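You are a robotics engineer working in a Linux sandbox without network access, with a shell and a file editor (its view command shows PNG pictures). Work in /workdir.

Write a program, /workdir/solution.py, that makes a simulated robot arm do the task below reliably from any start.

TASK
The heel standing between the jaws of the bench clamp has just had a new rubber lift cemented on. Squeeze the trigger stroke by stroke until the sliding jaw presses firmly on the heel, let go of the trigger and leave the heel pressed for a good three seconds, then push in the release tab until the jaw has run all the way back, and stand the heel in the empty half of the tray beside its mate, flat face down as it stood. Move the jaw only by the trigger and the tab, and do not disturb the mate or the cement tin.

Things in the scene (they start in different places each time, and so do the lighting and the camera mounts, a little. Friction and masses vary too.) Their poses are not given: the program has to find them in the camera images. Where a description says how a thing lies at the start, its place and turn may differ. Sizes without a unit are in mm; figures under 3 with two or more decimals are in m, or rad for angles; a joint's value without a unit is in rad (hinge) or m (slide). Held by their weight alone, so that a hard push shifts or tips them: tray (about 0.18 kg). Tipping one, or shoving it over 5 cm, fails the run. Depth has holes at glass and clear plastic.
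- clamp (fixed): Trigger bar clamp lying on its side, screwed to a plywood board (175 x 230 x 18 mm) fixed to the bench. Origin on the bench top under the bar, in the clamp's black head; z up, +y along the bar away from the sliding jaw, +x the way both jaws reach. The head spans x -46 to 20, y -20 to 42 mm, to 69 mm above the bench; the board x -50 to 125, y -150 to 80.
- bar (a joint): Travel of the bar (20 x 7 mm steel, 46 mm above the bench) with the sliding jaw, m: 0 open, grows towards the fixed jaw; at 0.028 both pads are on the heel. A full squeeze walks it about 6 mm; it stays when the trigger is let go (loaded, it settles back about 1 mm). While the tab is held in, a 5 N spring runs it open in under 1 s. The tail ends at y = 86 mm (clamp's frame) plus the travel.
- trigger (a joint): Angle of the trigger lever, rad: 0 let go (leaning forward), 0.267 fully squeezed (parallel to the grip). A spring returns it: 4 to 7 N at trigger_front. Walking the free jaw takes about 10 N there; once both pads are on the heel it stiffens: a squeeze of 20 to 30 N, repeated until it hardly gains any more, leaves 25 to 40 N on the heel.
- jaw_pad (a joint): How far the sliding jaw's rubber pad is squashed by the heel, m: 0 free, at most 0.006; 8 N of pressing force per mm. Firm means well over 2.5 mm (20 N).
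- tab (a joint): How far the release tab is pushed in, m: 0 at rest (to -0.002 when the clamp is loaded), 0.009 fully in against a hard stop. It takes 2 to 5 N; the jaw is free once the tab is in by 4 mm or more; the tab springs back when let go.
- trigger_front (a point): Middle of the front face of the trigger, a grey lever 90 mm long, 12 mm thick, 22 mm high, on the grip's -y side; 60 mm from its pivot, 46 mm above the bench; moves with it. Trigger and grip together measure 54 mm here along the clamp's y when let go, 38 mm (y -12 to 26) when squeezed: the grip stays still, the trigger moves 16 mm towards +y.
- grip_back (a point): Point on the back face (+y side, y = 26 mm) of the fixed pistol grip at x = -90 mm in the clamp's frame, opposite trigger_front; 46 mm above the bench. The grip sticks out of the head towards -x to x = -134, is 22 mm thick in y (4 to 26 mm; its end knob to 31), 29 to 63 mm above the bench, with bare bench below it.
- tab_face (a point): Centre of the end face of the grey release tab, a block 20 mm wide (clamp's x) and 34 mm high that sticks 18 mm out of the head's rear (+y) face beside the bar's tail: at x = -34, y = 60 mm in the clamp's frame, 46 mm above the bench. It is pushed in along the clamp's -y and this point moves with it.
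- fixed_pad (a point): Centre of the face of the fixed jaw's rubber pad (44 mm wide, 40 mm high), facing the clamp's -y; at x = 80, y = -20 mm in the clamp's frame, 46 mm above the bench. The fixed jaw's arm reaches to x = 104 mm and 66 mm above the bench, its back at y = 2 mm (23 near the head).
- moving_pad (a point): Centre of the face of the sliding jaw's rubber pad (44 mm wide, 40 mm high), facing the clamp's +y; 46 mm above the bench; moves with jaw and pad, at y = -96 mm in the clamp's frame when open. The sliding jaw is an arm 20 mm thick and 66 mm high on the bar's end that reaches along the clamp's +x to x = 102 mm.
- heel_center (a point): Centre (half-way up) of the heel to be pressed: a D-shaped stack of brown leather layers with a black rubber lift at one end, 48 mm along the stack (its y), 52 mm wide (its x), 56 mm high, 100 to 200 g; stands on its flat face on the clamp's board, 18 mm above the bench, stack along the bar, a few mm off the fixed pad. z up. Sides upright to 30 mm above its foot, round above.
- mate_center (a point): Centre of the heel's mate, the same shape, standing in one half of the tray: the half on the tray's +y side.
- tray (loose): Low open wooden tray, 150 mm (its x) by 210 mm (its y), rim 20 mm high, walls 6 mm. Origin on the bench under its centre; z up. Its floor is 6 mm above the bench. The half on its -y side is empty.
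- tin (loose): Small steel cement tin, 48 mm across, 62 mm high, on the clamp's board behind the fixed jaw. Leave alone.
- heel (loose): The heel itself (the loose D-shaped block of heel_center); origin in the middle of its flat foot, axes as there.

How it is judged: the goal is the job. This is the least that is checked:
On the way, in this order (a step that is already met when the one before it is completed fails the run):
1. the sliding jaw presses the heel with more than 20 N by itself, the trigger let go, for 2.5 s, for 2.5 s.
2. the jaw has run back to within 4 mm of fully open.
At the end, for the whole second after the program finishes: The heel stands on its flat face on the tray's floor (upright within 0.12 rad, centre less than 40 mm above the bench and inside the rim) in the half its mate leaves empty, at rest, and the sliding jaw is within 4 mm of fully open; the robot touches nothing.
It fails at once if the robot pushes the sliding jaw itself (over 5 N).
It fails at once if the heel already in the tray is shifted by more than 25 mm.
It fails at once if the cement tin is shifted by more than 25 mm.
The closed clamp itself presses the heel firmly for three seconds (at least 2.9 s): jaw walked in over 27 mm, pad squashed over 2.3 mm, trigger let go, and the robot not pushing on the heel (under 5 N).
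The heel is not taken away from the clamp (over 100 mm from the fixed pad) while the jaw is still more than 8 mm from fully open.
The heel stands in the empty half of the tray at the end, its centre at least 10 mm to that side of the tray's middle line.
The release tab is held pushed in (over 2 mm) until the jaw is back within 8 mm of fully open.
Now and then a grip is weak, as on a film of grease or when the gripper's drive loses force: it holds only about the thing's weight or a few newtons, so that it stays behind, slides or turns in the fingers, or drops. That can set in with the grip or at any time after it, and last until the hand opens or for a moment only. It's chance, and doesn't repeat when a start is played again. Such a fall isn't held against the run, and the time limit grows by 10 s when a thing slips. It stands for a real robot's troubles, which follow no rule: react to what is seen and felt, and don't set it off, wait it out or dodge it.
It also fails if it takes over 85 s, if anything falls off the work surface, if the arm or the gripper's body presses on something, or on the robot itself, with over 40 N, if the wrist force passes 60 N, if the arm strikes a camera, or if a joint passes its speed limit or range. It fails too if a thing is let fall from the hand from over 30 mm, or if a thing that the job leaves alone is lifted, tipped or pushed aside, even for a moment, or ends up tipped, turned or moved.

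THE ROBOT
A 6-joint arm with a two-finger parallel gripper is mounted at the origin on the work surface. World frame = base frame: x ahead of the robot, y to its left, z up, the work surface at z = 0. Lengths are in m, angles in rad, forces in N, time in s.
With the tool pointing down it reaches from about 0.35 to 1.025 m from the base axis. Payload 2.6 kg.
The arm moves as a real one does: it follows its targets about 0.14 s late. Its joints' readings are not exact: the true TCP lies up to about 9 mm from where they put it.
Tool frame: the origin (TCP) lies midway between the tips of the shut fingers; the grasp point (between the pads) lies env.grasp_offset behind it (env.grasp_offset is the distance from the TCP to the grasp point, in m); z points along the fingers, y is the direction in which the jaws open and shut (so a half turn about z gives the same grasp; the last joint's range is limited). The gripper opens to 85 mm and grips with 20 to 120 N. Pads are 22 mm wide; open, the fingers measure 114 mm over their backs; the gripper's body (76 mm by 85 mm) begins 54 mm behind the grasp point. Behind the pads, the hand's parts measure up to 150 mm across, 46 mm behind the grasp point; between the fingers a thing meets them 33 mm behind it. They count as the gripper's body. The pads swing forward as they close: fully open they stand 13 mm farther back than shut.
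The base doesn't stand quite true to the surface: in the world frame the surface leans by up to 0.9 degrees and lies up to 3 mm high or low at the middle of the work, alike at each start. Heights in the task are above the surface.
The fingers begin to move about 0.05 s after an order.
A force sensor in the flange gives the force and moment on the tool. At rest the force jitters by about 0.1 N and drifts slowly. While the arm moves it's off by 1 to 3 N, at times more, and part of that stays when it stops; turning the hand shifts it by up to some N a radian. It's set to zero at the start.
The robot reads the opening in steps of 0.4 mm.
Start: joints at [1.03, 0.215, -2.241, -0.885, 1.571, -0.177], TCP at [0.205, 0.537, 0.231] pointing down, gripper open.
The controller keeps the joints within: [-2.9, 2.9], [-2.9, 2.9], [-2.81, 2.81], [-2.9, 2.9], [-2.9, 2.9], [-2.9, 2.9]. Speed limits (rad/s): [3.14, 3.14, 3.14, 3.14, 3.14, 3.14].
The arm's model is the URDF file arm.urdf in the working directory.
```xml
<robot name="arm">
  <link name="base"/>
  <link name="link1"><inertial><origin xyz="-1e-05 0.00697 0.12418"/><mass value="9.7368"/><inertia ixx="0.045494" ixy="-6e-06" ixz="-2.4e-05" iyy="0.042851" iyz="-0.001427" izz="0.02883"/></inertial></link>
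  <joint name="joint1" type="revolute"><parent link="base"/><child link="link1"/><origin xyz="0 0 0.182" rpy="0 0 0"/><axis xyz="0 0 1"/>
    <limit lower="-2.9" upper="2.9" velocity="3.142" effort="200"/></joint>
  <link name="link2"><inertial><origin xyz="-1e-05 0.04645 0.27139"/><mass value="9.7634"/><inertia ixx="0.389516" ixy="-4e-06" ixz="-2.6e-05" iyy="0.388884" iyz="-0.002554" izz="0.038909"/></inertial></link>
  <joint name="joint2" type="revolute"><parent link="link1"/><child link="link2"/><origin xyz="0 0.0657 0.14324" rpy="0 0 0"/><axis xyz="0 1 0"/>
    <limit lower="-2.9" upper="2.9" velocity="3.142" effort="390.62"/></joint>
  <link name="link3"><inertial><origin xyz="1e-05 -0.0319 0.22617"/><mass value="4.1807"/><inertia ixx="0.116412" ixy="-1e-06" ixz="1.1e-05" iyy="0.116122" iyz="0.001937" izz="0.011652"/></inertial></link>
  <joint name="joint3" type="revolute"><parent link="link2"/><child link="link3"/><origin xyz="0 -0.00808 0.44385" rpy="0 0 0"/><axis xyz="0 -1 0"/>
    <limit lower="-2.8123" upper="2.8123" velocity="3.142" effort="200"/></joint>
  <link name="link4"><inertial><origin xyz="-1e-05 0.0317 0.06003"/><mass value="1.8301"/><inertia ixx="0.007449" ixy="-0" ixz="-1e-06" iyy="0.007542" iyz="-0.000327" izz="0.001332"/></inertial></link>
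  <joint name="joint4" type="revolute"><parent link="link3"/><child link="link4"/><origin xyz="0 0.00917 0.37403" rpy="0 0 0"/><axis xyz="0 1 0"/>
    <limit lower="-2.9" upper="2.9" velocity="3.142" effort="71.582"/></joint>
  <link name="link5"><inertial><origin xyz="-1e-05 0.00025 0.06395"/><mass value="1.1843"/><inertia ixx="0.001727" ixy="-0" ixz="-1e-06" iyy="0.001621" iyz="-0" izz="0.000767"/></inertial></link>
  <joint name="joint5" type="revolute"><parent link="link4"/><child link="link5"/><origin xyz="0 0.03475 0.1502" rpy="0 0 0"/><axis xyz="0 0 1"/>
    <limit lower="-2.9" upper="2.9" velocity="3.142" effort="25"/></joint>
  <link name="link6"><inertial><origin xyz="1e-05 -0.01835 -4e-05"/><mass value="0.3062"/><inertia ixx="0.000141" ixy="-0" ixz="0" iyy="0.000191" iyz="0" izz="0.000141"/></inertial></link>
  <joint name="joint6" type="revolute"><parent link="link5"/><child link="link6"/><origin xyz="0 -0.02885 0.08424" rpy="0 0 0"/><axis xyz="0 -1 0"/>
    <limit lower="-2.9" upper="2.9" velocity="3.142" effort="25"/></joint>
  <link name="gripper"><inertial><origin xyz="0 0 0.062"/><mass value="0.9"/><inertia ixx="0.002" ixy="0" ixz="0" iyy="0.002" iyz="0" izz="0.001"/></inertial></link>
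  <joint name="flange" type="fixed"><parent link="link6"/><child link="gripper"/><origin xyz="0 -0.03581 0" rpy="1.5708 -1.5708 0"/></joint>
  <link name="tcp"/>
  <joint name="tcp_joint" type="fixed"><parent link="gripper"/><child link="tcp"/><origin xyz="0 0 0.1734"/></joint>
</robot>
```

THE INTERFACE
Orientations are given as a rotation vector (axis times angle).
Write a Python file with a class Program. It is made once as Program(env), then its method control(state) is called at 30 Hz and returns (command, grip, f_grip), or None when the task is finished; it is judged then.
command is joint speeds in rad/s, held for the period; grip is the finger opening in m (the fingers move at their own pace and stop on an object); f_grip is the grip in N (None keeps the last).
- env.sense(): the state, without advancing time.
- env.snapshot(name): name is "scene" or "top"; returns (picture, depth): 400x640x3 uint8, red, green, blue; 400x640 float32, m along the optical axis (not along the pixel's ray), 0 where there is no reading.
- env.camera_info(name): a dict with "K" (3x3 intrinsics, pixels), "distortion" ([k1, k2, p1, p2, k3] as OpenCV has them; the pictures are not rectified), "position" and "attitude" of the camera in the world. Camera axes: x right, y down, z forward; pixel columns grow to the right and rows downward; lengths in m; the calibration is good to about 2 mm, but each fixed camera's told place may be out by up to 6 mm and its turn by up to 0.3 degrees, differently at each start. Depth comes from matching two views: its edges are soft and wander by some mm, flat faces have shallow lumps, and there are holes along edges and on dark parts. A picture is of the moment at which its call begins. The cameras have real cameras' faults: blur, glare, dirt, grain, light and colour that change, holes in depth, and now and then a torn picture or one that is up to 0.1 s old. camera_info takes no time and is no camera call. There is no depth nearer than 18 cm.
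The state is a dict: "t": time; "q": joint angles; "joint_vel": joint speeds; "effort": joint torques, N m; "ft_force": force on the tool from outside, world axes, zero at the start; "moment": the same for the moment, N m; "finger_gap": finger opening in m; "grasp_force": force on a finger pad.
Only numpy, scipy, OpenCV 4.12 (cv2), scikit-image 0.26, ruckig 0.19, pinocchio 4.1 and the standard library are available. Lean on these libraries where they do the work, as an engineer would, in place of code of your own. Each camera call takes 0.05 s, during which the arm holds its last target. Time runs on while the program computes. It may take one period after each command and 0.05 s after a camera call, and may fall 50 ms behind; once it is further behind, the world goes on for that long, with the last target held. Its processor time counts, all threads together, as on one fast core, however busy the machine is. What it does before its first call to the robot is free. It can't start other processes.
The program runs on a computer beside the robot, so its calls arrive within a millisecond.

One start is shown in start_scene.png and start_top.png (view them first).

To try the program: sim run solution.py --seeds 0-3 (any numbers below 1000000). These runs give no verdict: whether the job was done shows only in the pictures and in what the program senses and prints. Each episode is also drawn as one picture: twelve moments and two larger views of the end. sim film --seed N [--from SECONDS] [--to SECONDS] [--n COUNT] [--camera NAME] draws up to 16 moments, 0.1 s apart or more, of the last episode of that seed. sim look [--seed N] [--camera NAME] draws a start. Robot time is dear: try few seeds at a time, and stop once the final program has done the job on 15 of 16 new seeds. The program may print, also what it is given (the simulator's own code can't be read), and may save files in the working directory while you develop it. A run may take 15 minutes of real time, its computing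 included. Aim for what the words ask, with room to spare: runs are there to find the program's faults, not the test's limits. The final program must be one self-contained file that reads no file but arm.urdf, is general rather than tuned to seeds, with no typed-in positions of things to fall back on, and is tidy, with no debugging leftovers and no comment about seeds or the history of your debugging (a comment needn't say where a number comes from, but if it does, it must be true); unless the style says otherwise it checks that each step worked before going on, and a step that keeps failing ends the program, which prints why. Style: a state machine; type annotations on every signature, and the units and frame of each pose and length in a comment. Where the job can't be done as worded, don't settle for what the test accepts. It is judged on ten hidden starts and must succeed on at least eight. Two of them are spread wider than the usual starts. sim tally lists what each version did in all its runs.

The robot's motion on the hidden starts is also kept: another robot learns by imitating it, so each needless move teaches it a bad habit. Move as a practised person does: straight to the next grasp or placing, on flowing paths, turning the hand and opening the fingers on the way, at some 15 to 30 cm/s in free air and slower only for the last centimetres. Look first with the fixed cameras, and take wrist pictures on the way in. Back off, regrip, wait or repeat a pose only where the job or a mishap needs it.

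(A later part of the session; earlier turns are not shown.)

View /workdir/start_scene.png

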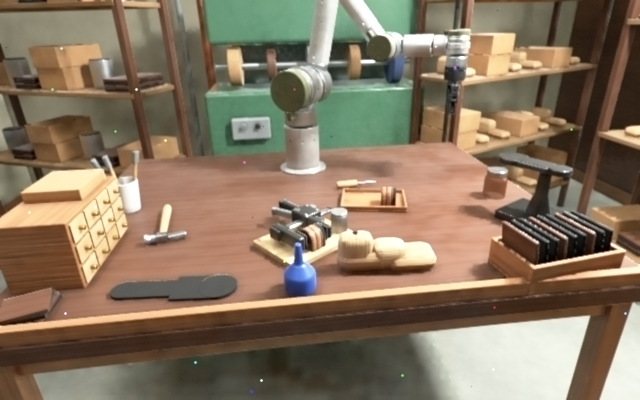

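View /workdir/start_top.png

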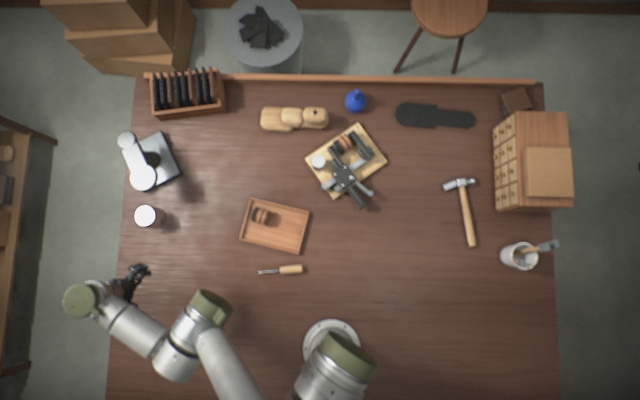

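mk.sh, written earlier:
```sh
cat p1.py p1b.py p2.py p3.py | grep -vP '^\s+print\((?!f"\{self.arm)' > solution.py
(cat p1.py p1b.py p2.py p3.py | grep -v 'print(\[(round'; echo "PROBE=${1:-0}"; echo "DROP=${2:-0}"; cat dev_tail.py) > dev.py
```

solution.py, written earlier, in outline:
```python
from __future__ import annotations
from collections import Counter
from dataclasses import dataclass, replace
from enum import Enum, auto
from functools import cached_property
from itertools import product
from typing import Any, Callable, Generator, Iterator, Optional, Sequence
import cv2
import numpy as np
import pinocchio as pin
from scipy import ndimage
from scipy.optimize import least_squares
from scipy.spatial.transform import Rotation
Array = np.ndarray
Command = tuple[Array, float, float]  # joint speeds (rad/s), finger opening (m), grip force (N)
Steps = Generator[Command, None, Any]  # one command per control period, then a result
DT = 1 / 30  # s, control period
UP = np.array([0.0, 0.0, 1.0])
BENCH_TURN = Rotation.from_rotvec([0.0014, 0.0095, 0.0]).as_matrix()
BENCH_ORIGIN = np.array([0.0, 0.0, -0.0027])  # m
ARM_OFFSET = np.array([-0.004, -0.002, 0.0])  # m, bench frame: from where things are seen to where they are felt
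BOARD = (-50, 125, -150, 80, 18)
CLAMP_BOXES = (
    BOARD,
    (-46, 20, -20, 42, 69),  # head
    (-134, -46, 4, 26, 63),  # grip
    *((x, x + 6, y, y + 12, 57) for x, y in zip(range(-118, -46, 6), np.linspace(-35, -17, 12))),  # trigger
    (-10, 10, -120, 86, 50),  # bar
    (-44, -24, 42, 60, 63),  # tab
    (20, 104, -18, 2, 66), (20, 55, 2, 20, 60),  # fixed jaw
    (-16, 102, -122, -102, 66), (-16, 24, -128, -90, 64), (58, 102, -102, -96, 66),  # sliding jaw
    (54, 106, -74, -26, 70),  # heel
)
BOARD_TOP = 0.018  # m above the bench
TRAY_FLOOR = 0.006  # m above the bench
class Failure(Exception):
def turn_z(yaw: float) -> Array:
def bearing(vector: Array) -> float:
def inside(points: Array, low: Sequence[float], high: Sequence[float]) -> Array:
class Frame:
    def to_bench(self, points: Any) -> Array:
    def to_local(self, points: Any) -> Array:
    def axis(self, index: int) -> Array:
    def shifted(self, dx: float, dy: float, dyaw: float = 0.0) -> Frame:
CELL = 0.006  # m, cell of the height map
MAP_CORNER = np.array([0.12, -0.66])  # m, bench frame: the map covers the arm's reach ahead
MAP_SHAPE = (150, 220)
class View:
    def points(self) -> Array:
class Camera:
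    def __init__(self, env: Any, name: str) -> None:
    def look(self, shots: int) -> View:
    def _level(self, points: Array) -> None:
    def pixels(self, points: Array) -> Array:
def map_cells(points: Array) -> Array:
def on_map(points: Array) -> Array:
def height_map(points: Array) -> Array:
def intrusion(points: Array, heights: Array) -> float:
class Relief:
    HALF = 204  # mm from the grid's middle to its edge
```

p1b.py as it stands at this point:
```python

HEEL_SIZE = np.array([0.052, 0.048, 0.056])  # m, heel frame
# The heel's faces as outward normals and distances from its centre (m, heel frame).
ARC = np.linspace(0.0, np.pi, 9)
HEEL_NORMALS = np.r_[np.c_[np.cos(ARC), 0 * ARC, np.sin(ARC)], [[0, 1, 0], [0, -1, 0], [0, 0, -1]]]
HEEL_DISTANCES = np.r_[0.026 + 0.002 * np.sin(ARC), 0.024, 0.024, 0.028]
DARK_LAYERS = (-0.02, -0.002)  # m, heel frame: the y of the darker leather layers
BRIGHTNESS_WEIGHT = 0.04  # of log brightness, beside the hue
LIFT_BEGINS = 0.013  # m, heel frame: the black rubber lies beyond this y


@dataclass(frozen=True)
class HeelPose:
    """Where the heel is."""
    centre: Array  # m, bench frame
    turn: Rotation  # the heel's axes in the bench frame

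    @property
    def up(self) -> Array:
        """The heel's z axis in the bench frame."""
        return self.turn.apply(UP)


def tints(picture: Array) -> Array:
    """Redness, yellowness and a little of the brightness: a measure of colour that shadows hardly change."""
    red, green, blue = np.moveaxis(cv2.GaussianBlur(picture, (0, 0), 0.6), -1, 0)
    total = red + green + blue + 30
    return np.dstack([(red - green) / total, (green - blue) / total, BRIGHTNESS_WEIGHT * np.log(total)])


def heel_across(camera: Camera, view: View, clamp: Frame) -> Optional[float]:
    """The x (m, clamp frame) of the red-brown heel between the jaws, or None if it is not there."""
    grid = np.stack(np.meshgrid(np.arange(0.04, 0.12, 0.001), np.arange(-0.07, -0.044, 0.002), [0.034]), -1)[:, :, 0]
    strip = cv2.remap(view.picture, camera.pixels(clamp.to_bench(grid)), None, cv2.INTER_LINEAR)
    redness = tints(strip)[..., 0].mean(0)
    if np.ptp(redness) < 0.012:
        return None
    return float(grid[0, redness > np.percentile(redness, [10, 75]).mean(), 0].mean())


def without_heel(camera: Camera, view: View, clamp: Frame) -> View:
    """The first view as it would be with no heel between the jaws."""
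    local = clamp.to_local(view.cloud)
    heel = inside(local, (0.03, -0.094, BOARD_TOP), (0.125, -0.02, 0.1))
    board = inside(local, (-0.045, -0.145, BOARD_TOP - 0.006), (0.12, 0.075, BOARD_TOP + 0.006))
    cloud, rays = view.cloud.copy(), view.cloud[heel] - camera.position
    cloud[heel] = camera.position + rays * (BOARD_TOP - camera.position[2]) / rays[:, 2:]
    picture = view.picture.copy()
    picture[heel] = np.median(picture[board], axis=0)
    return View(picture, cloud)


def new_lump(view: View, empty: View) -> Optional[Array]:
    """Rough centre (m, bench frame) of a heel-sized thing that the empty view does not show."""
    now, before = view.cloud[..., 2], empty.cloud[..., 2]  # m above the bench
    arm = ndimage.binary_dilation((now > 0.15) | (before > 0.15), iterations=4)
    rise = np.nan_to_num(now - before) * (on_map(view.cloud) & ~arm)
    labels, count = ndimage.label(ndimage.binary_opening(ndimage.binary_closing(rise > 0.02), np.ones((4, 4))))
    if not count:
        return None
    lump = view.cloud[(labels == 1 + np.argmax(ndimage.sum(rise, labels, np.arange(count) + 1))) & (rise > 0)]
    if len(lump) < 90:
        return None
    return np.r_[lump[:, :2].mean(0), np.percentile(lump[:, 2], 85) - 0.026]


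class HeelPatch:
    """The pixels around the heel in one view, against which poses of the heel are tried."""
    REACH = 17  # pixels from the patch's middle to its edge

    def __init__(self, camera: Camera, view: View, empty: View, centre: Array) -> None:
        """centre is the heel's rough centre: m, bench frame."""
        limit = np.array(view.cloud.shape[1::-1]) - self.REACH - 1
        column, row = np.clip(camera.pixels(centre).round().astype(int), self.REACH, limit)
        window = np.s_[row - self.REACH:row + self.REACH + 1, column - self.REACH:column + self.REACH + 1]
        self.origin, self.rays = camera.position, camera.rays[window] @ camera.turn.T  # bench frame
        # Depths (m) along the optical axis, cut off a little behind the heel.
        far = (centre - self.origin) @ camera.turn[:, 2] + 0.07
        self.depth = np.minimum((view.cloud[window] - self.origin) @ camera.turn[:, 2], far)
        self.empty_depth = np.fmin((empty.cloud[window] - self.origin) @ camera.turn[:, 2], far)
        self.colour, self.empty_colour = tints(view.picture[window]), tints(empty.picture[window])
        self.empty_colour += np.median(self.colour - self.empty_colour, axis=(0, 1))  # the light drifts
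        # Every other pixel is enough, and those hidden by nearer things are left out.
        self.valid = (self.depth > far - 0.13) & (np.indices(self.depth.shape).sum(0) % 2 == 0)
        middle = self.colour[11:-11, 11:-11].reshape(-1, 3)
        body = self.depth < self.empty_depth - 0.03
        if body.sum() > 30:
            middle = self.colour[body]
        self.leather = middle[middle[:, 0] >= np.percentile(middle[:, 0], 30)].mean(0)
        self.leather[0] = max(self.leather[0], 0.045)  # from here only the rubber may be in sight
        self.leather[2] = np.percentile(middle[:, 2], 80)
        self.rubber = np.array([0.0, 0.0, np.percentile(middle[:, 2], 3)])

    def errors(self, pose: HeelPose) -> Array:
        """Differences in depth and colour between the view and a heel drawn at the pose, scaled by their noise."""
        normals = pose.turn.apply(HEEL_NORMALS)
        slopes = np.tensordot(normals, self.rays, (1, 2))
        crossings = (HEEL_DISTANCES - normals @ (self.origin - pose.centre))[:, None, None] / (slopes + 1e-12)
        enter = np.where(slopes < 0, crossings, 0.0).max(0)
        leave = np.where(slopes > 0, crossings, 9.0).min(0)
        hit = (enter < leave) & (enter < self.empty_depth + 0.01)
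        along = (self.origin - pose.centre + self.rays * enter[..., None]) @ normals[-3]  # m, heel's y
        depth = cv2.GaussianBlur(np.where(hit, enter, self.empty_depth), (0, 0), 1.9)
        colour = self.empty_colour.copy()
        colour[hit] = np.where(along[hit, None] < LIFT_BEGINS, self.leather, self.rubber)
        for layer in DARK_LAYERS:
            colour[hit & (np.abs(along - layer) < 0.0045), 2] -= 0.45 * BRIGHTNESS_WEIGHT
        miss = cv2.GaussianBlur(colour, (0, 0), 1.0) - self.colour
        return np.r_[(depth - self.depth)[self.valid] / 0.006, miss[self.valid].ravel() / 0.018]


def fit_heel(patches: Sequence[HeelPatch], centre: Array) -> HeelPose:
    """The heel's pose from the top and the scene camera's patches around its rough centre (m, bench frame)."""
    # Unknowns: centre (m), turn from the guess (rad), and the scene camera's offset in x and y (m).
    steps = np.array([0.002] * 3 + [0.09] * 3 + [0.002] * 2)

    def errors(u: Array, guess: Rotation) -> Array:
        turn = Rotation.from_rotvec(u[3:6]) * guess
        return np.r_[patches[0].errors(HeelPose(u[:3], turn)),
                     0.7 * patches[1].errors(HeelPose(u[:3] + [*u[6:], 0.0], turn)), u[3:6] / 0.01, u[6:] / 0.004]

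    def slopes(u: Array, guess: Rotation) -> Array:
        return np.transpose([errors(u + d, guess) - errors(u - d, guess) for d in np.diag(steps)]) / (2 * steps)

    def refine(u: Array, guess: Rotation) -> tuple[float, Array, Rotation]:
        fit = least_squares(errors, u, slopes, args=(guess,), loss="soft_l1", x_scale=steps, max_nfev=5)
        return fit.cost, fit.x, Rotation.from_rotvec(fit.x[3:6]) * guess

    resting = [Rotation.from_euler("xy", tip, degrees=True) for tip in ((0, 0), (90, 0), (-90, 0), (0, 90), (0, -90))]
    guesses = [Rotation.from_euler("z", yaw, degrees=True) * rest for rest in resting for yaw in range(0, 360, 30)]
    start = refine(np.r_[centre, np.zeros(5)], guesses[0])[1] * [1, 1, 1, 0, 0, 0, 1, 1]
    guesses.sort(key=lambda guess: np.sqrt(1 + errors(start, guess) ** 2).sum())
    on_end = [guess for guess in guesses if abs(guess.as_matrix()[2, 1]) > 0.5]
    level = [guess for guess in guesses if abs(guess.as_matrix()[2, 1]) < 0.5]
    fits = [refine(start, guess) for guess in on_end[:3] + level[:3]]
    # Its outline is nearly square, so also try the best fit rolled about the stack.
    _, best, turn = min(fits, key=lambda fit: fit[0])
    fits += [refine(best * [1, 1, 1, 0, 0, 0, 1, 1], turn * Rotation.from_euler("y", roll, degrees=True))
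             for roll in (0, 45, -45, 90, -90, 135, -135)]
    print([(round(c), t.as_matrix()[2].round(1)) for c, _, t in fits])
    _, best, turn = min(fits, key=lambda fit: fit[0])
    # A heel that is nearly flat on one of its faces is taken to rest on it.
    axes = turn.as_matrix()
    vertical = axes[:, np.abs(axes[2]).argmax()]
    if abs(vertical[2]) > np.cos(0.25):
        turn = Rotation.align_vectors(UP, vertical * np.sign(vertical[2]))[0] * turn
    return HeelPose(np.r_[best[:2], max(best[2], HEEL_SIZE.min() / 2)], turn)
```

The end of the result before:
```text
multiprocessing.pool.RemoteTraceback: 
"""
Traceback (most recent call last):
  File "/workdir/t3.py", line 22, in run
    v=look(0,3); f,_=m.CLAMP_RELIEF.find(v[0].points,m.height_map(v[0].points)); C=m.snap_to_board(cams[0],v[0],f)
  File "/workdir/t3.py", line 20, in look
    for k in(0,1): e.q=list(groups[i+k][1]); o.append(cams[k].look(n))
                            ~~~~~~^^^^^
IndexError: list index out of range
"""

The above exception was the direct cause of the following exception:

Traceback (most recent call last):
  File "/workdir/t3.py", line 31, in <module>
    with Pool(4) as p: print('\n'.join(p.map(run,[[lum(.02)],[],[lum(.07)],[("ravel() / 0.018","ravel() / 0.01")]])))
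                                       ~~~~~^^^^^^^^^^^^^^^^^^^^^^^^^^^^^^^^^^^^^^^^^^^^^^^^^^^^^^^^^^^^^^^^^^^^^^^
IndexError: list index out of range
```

```bash
cd /workdir; python3 t3.py 344257 320188 332650 347475
```

```text
['WEIGHT = 0.02']
  344257 [183. 294.  27.] up[0. 0. 1.] y[ 0.2   0.98 -0.  ] 849 +66
  344257 [188. 385.  30.] up[ 1. -0. -0.] y[ 0.21  0.98 -0.  ] 899 +1
  320188 [-209.  153.   25.] up[ 0.2  1.  -0. ] y[-0. -0.  1.] 696 +174
  320188 [-297.  257.   34.] up[ 0. -0.  1.] y[-0.86 -0.51  0.  ] 738 +39
  332650 [ 28. 131.  24.] up[ 0.7 -0.1 -0.7] y[-0.99  0.14 -0.05] 406 +22
  332650 [-43. 240.  30.] up[ 1.  -0.1  0. ] y[-1.   -0.02 -0.  ] 425 +27
  332650 [-41. 223.  31.] up[ 0.  -0.1  1. ] y[-0.99 -0.12  0.  ] 417 +61
  347475 [102. 253.  30.] up[-0.1 -1.  -0. ] y[ 0. -0. -1.] 529 +37
  347475 [-46. 347.  30.] up[-1.  0. -0.] y[-1.    0.02 -0.  ] 763 +21
  347475 [-51. 345.  29.] up[-1.  0. -0.] y[-1. -0.  0.] 710 +32
[]
  344257 [183. 293.  26.] up[ 0. -0.  1.] y[0.24 0.97 0.  ] 916 +62
  344257 [191. 385.  32.] up[-0. -0.  1.] y[0.23 0.97 0.  ] 944 +0
  320188 [-210.  153.   24.] up[ 0.2  1.  -0. ] y[0. 0. 1.] 714 +179
  320188 [-298.  257.   33.] up[ 0. -0.  1.] y[-0.86 -0.51  0.  ] 778 +32
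  332650 [ 28. 131.  24.] up[ 0.8 -0.  -0.7] y[-1.    0.06 -0.04] 457 +26
  332650 [-43. 240.  30.] up[ 1.  -0.1 -0. ] y[-1.   -0.02  0.  ] 486 +36
  332650 [-41. 222.  32.] up[ 0.  -0.1  1. ] y[-0.99 -0.11  0.  ] 487 +69
  347475 [101. 253.  30.] up[-0. -1. -0.] y[-0.  0. -1.] 583 +23
  347475 [-46. 347.  29.] up[-1.  0. -0.] y[-1.    0.01  0.  ] 806 +10
  347475 [-51. 344.  29.] up[-1.  0. -0.] y[-1.  0.  0.] 751 +36
['WEIGHT = 0.07']
  344257 [183. 293.  26.] up[0. 0. 1.] y[0.24 0.97 0.  ] 1059 +58
  344257 [190. 384.  32.] up[-0. -0.  1.] y[ 0.21  0.98 -0.  ] 1036 +12
  320188 [-209.  153.   24.] up[ 0.2  1.  -0. ] y[0. 0. 1.] 815 +106
  320188 [-297.  256.   33.] up[ 0. -0.  1.] y[-0.85 -0.53 -0.  ] 854 +37
  332650 [ 28. 131.  24.] up[ 0.8 -0.  -0.7] y[-1.    0.03 -0.01] 593 +34
  332650 [-43. 239.  30.] up[ 1. -0.  0.] y[-1.   -0.02  0.  ] 627 +35
  332650 [-41. 222.  32.] up[-0. -0.  1.] y[-0.99 -0.12  0.  ] 654 +56
  347475 [ 99. 254.  32.] up[ 0.7 -0.   0.7] y[ 0.32  0.95 -0.05] 643 +7
  347475 [-46. 347.  29.] up[-1.  0. -0.] y[-1.    0.02  0.  ] 905 +23
  347475 [-51. 345.  29.] up[-1.  0. -0.] y[-1.    0.01  0.  ] 846 +47
['ravel() / 0.01']
  344257 [184. 294.  26.] up[ 0. -0.  1.] y[0.18 0.98 0.  ] 1849 +49
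  344257 [191. 384.  29.] up[ 0.2 -0.1  1. ] y[-0.25  0.96 -0.12] 1890 +83
  320188 [-211.  157.   24.] up[-0.2  1.   0. ] y[-0. -0.  1.] 1572 +195
  320188 [-297.  257.   32.] up[0.2 0.1 1. ] y[-1.   -0.02  0.  ] 1477 +33
  332650 [ 29. 131.  24.] up[ 0.7 -0.1 -0.7] y[-1.    0.07 -0.07] 825 +42
  332650 [-42. 240.  29.] up[ 1.  -0.1  0. ] y[-1.   -0.01  0.  ] 944 +28
  332650 [-41. 222.  32.] up[-0.  -0.1  1. ] y[-1.   -0.09  0.  ] 937 +85
  347475 [102. 252.  29.] up[-0. -1. -0.] y[-0.  0. -1.] 1170 +18
  347475 [-47. 346.  30.] up[-1.   0.1 -0. ] y[-1.    0.04 -0.  ] 1576 +40
  347475 [-51. 343.  29.] up[-1.  0. -0.] y[-1.   -0.01 -0.  ] 1436 +38
```

```bash
cd /workdir; sed -i 's/BRIGHTNESS_WEIGHT = 0.04/BRIGHTNESS_WEIGHT = 0.07/; s|ravel() / 0.018|ravel() / 0.016|' p1b.py; sh mk.sh 0 1; sim run dev.py --seeds 15-18
cat > t4.py <<'E'
# kinematic dry run over wide layouts with a synthetic obstacle map
from solution import *
import solution as S, time
rng=np.random.default_rng(0); n=0
g=np.stack(np.meshgrid(np.arange(.13,1,.003),np.arange(-.65,.64,.003),[0.],indexing='ij'),-1).reshape(-1,3)
for k in range(70):
    C=Frame(rng.uniform(.43,.7),rng.uniform(-.3,.06),rng.uniform(-1,1)); T=Frame(rng.uniform(.34,.68),rng.uniform(.13,.46),rng.uniform(-.6,.6))
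    if np.hypot(C.x-T.x,C.y-T.y)<.26: continue
    P=g.copy(); P[:,2]=CLAMP_RELIEF._read(CLAMP_RELIEF.heights,C,g)+TRAY_RELIEF._read(TRAY_RELIEF.heights,T,g)+.055*inside(T.to_local(g),(-.026,.025,-1),(.026,.075,1))
    P[inside(C.to_local(P),(0.03, -0.094, BOARD_TOP), (0.125, -0.02, 0.1)),2]=.018
    p=Program.__new__(Program); a=p.arm=Arm(); a.update({'q':START_JOINTS,'finger_gap':.085,'t':0}); p.clamp=C;p.arm_offset=ARM_OFFSET;p.heights=obstacle_map(P,T)
    err=[0]; tilts=[]
    def drive(gen):
        try:
            for c in gen: a.state['q']=a.joints; err.append(np.linalg.norm(a.position-a.target.position))
        except (KeyError,AttributeError): pass
        tilts.append(np.arccos(min(1,-a.target.turn.apply(UP)[2]))); q6.append(a.joints[5])
    q6=[]
    try:
        drive(p._take_handle()); drive(p._leave_pressed()); t=time.process_time()
        o=plan_transfer(a,HeelPose(C.to_bench([.08,-.044,.046]),Rotation.from_euler('z',C.yaw)),T,p.heights); t=time.process_time()-t
        drive(a.move(raised(a.target,.06,.2),backed_off(o.pick,.07,.28),o.pick)); drive(a.move(raised(o.pick,.08,.2),raised(o.place,.09,.28),o.place,backed_off(o.place,.1,.2)))
        n+=1
        if max(tilts)>.01 or max(err)>.001 or o.width!=.052 or np.abs(np.diff(q6[1:])).max()>1.6: print(np.round([C.x,C.y,C.yaw,T.x,T.y,T.yaw],2),np.round(tilts,2),round(max(err),4),o.width,np.round(q6,1))
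    except Failure as e: print(np.round([C.x,C.y,C.yaw,T.x,T.y,T.yaw],2),e)
print(n,t)
E
python3 t4.py
```

```text
seed 15: ran (22.12 s, 1.18 s of it while the program computed)
  peaks (forces smoothed over 0.04 s; joint_speed as a share of its limit): {'wrist_N': 7.31, 'joint_speed': 0.23}
  printed:
    across 0.0815 0.005451755554209263 0.002934330397657201
    drop at 0.5604946314281489
      7.3 s  the heel has slipped from the fingers
    heel [-0.046 -0.136  0.024] [-0.113  0.344  0.024] [[0.0, 0.11, 0.99], [0.0, -0.99, 0.11], [1.0, 0.0, -0.0]]
      9.4 s  the heel is found fallen over
    early -0.004144070090141883 0.055198000000000004
    crown 152 0.05577877940830947
    heel [ 0.004 -0.049  0.035] [-0.089  0.443  0.035] [[-1.0, 0.01, -0.0], [-0.01, -1.0, 0.0], [-0.0, 0.0, 1.0]]
     19.9 s  done: the heel stands in the tray
    key 320595 [ 0.574 -0.111 -0.046  0.489  0.382  0.243]
seed 16: ran (18.28 s, 0.63 s of it while the program computed)
  peaks (forces smoothed over 0.04 s; joint_speed as a share of its limit): {'wrist_N': 8.92, 'joint_speed': 0.26}
  printed:
    across 0.0815 0.005575488975896199 0.002422366620972854
      5.8 s  the heel has slipped from the fingers
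    heel [-0.11  -0.573  0.047] [ 0.074 -0.058  0.047] [[0.99, -0.11, 0.0], [0.11, 0.99, 0.0], [-0.0, -0.0, 1.0]]
      8.0 s  the heel has stayed in the clamp
    early 0.00038116836535516743 0.051338
    crown 168 0.05550525412858085
     16.8 s  done: the heel stands in the tray
    key 324057 [ 0.518 -0.219  0.113  0.536  0.312  0.295]
seed 17: ran (21.61 s, 1.23 s of it while the program computed)
  peaks (forces smoothed over 0.04 s; joint_speed as a share of its limit): {'wrist_N': 6.64, 'joint_speed': 0.25}
  printed:
    across 0.0775 0.005488696972841971 0.002759014567407522
    drop at 0.512556742917827
      7.5 s  the heel has slipped from the fingers
    heel [ 0.029 -0.17   0.029] [-0.059  0.393  0.029] [[-0.98, -0.17, 0.0], [0.17, -0.98, 0.0], [-0.0, 0.0, 1.0]]
      9.5 s  the heel is found standing
    early 0.0006901871463613173 0.055198000000000004
    crown 154 0.05734814836845599
    heel [-0.006 -0.046  0.033] [-0.072  0.522  0.033] [[-0.94, -0.34, 0.0], [0.34, -0.94, -0.0], [0.0, 0.0, 1.0]]
     19.4 s  done: the heel stands in the tray
    key 351045 [ 0.489 -0.182 -0.098  0.486  0.387 -0.268]
seed 18: ran (21.66 s, 1.18 s of it while the program computed)
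  peaks (forces smoothed over 0.04 s; joint_speed as a share of its limit): {'wrist_N': 5.73, 'joint_speed': 0.53}
  printed:
    across 0.0858 0.0050909312559031345 0.002443006397285024
    drop at 0.23648453779809805
      6.8 s  the heel has slipped from the fingers
    heel [ 0.138 -0.124  0.025] [-0.09   0.206  0.025] [[0.86, 0.0, 0.5], [0.5, -0.0, -0.86], [0.0, 1.0, -0.0]]
      8.9 s  the heel is found fallen over
    early 0.0022117698232313743 0.051724
    crown 125 0.05579690764451969
    heel [-0.002 -0.051  0.033] [-0.239  0.256  0.033] [[0.96, 0.29, -0.0], [-0.29, 0.96, -0.0], [0.0, 0.0, 1.0]]
     19.5 s  done: the heel stands in the tray
    key 333810 [ 0.617 -0.118 -0.413  0.515  0.261 -0.252]
seed 15 drawn, picture: /workdir/pics/film_25_15.png
seed 16 drawn, picture: /workdir/pics/film_25_16.png
seed 17 drawn, picture: /workdir/pics/film_25_17.png
seed 18 drawn, picture: /workdir/pics/film_25_18.png
4 run
[ 0.45 -0.    0.57  0.42  0.42 -0.53] [0.15 0.2  0.   0.  ] 0.0 0.052 [-0.9 -2.2 -2.3 -0.5]
[ 0.48  0.04 -0.27  0.38  0.34  0.51] [0.15 0.   0.   0.  ] 0.0 0.052 [ 0.1 -1.2 -1.5 -1.7]
[ 0.47  0.05  0.78  0.62  0.29 -0.32] [0.15 0.2  0.   0.  ] 0.0 0.052 [-1.  -2.3 -2.4 -1. ]
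[ 0.44 -0.04  0.23  0.35  0.37 -0.58] [0.3 0.2 0.  0. ] 0.0 0.052 [-0.6 -1.9 -2.1 -0.4]
[ 0.63 -0.12  0.86  0.36  0.41 -0.52] [0. 0. 0. 0.] 0.0 0.052 [-1.3 -2.8 -2.7 -0.4]
[ 0.52 -0.15  0.93  0.53  0.22 -0.31] [0. 0. 0. 0.] 0.0 0.052 [-1.6  0.1  0.3  2. ]
[ 0.43 -0.17 -0.84  0.56  0.22  0.24] [0.15 0.   0.   0.  ] 0.0 0.052 [ 0.3 -1.1 -1.4 -1.7]
[ 0.67 -0.13  0.83  0.6   0.43 -0.45] [0. 0. 0. 0.] 0.0 0.052 [-1.3 -2.7 -2.7 -0.7]
[ 0.45 -0.27  0.74  0.56  0.29 -0.4 ] [0. 0. 0. 0.] 0.0 0.052 [-1.7  0.   0.2  2.2]
[ 0.46 -0.09 -0.61  0.61  0.29  0.59] [0.15 0.   0.   0.  ] 0.0 0.052 [ 0.2 -1.2 -1.5 -1.9]
[0.48 0.05 0.6  0.5  0.4  0.12] [0.15 0.   0.   0.  ] 0.0 0.052 [-0.8 -2.2 -2.3 -1.3]
[ 0.48  0.01  0.13  0.5   0.43 -0.5 ] [0.15 0.   0.   0.  ] 0.0 0.052 [-0.4 -1.7 -1.9 -0.6]
[ 0.59 -0.23  0.95  0.38  0.28 -0.13] [0. 0. 0. 0.] 0.0 0.052 [-1.6  0.   0.2  2. ]
[ 0.48 -0.09  0.92  0.58  0.45  0.09] [0.  0.2 0.  0. ] 0.0 0.052 [-1.5 -2.8 -2.8 -1.2]
62 0.11104020199999809
```

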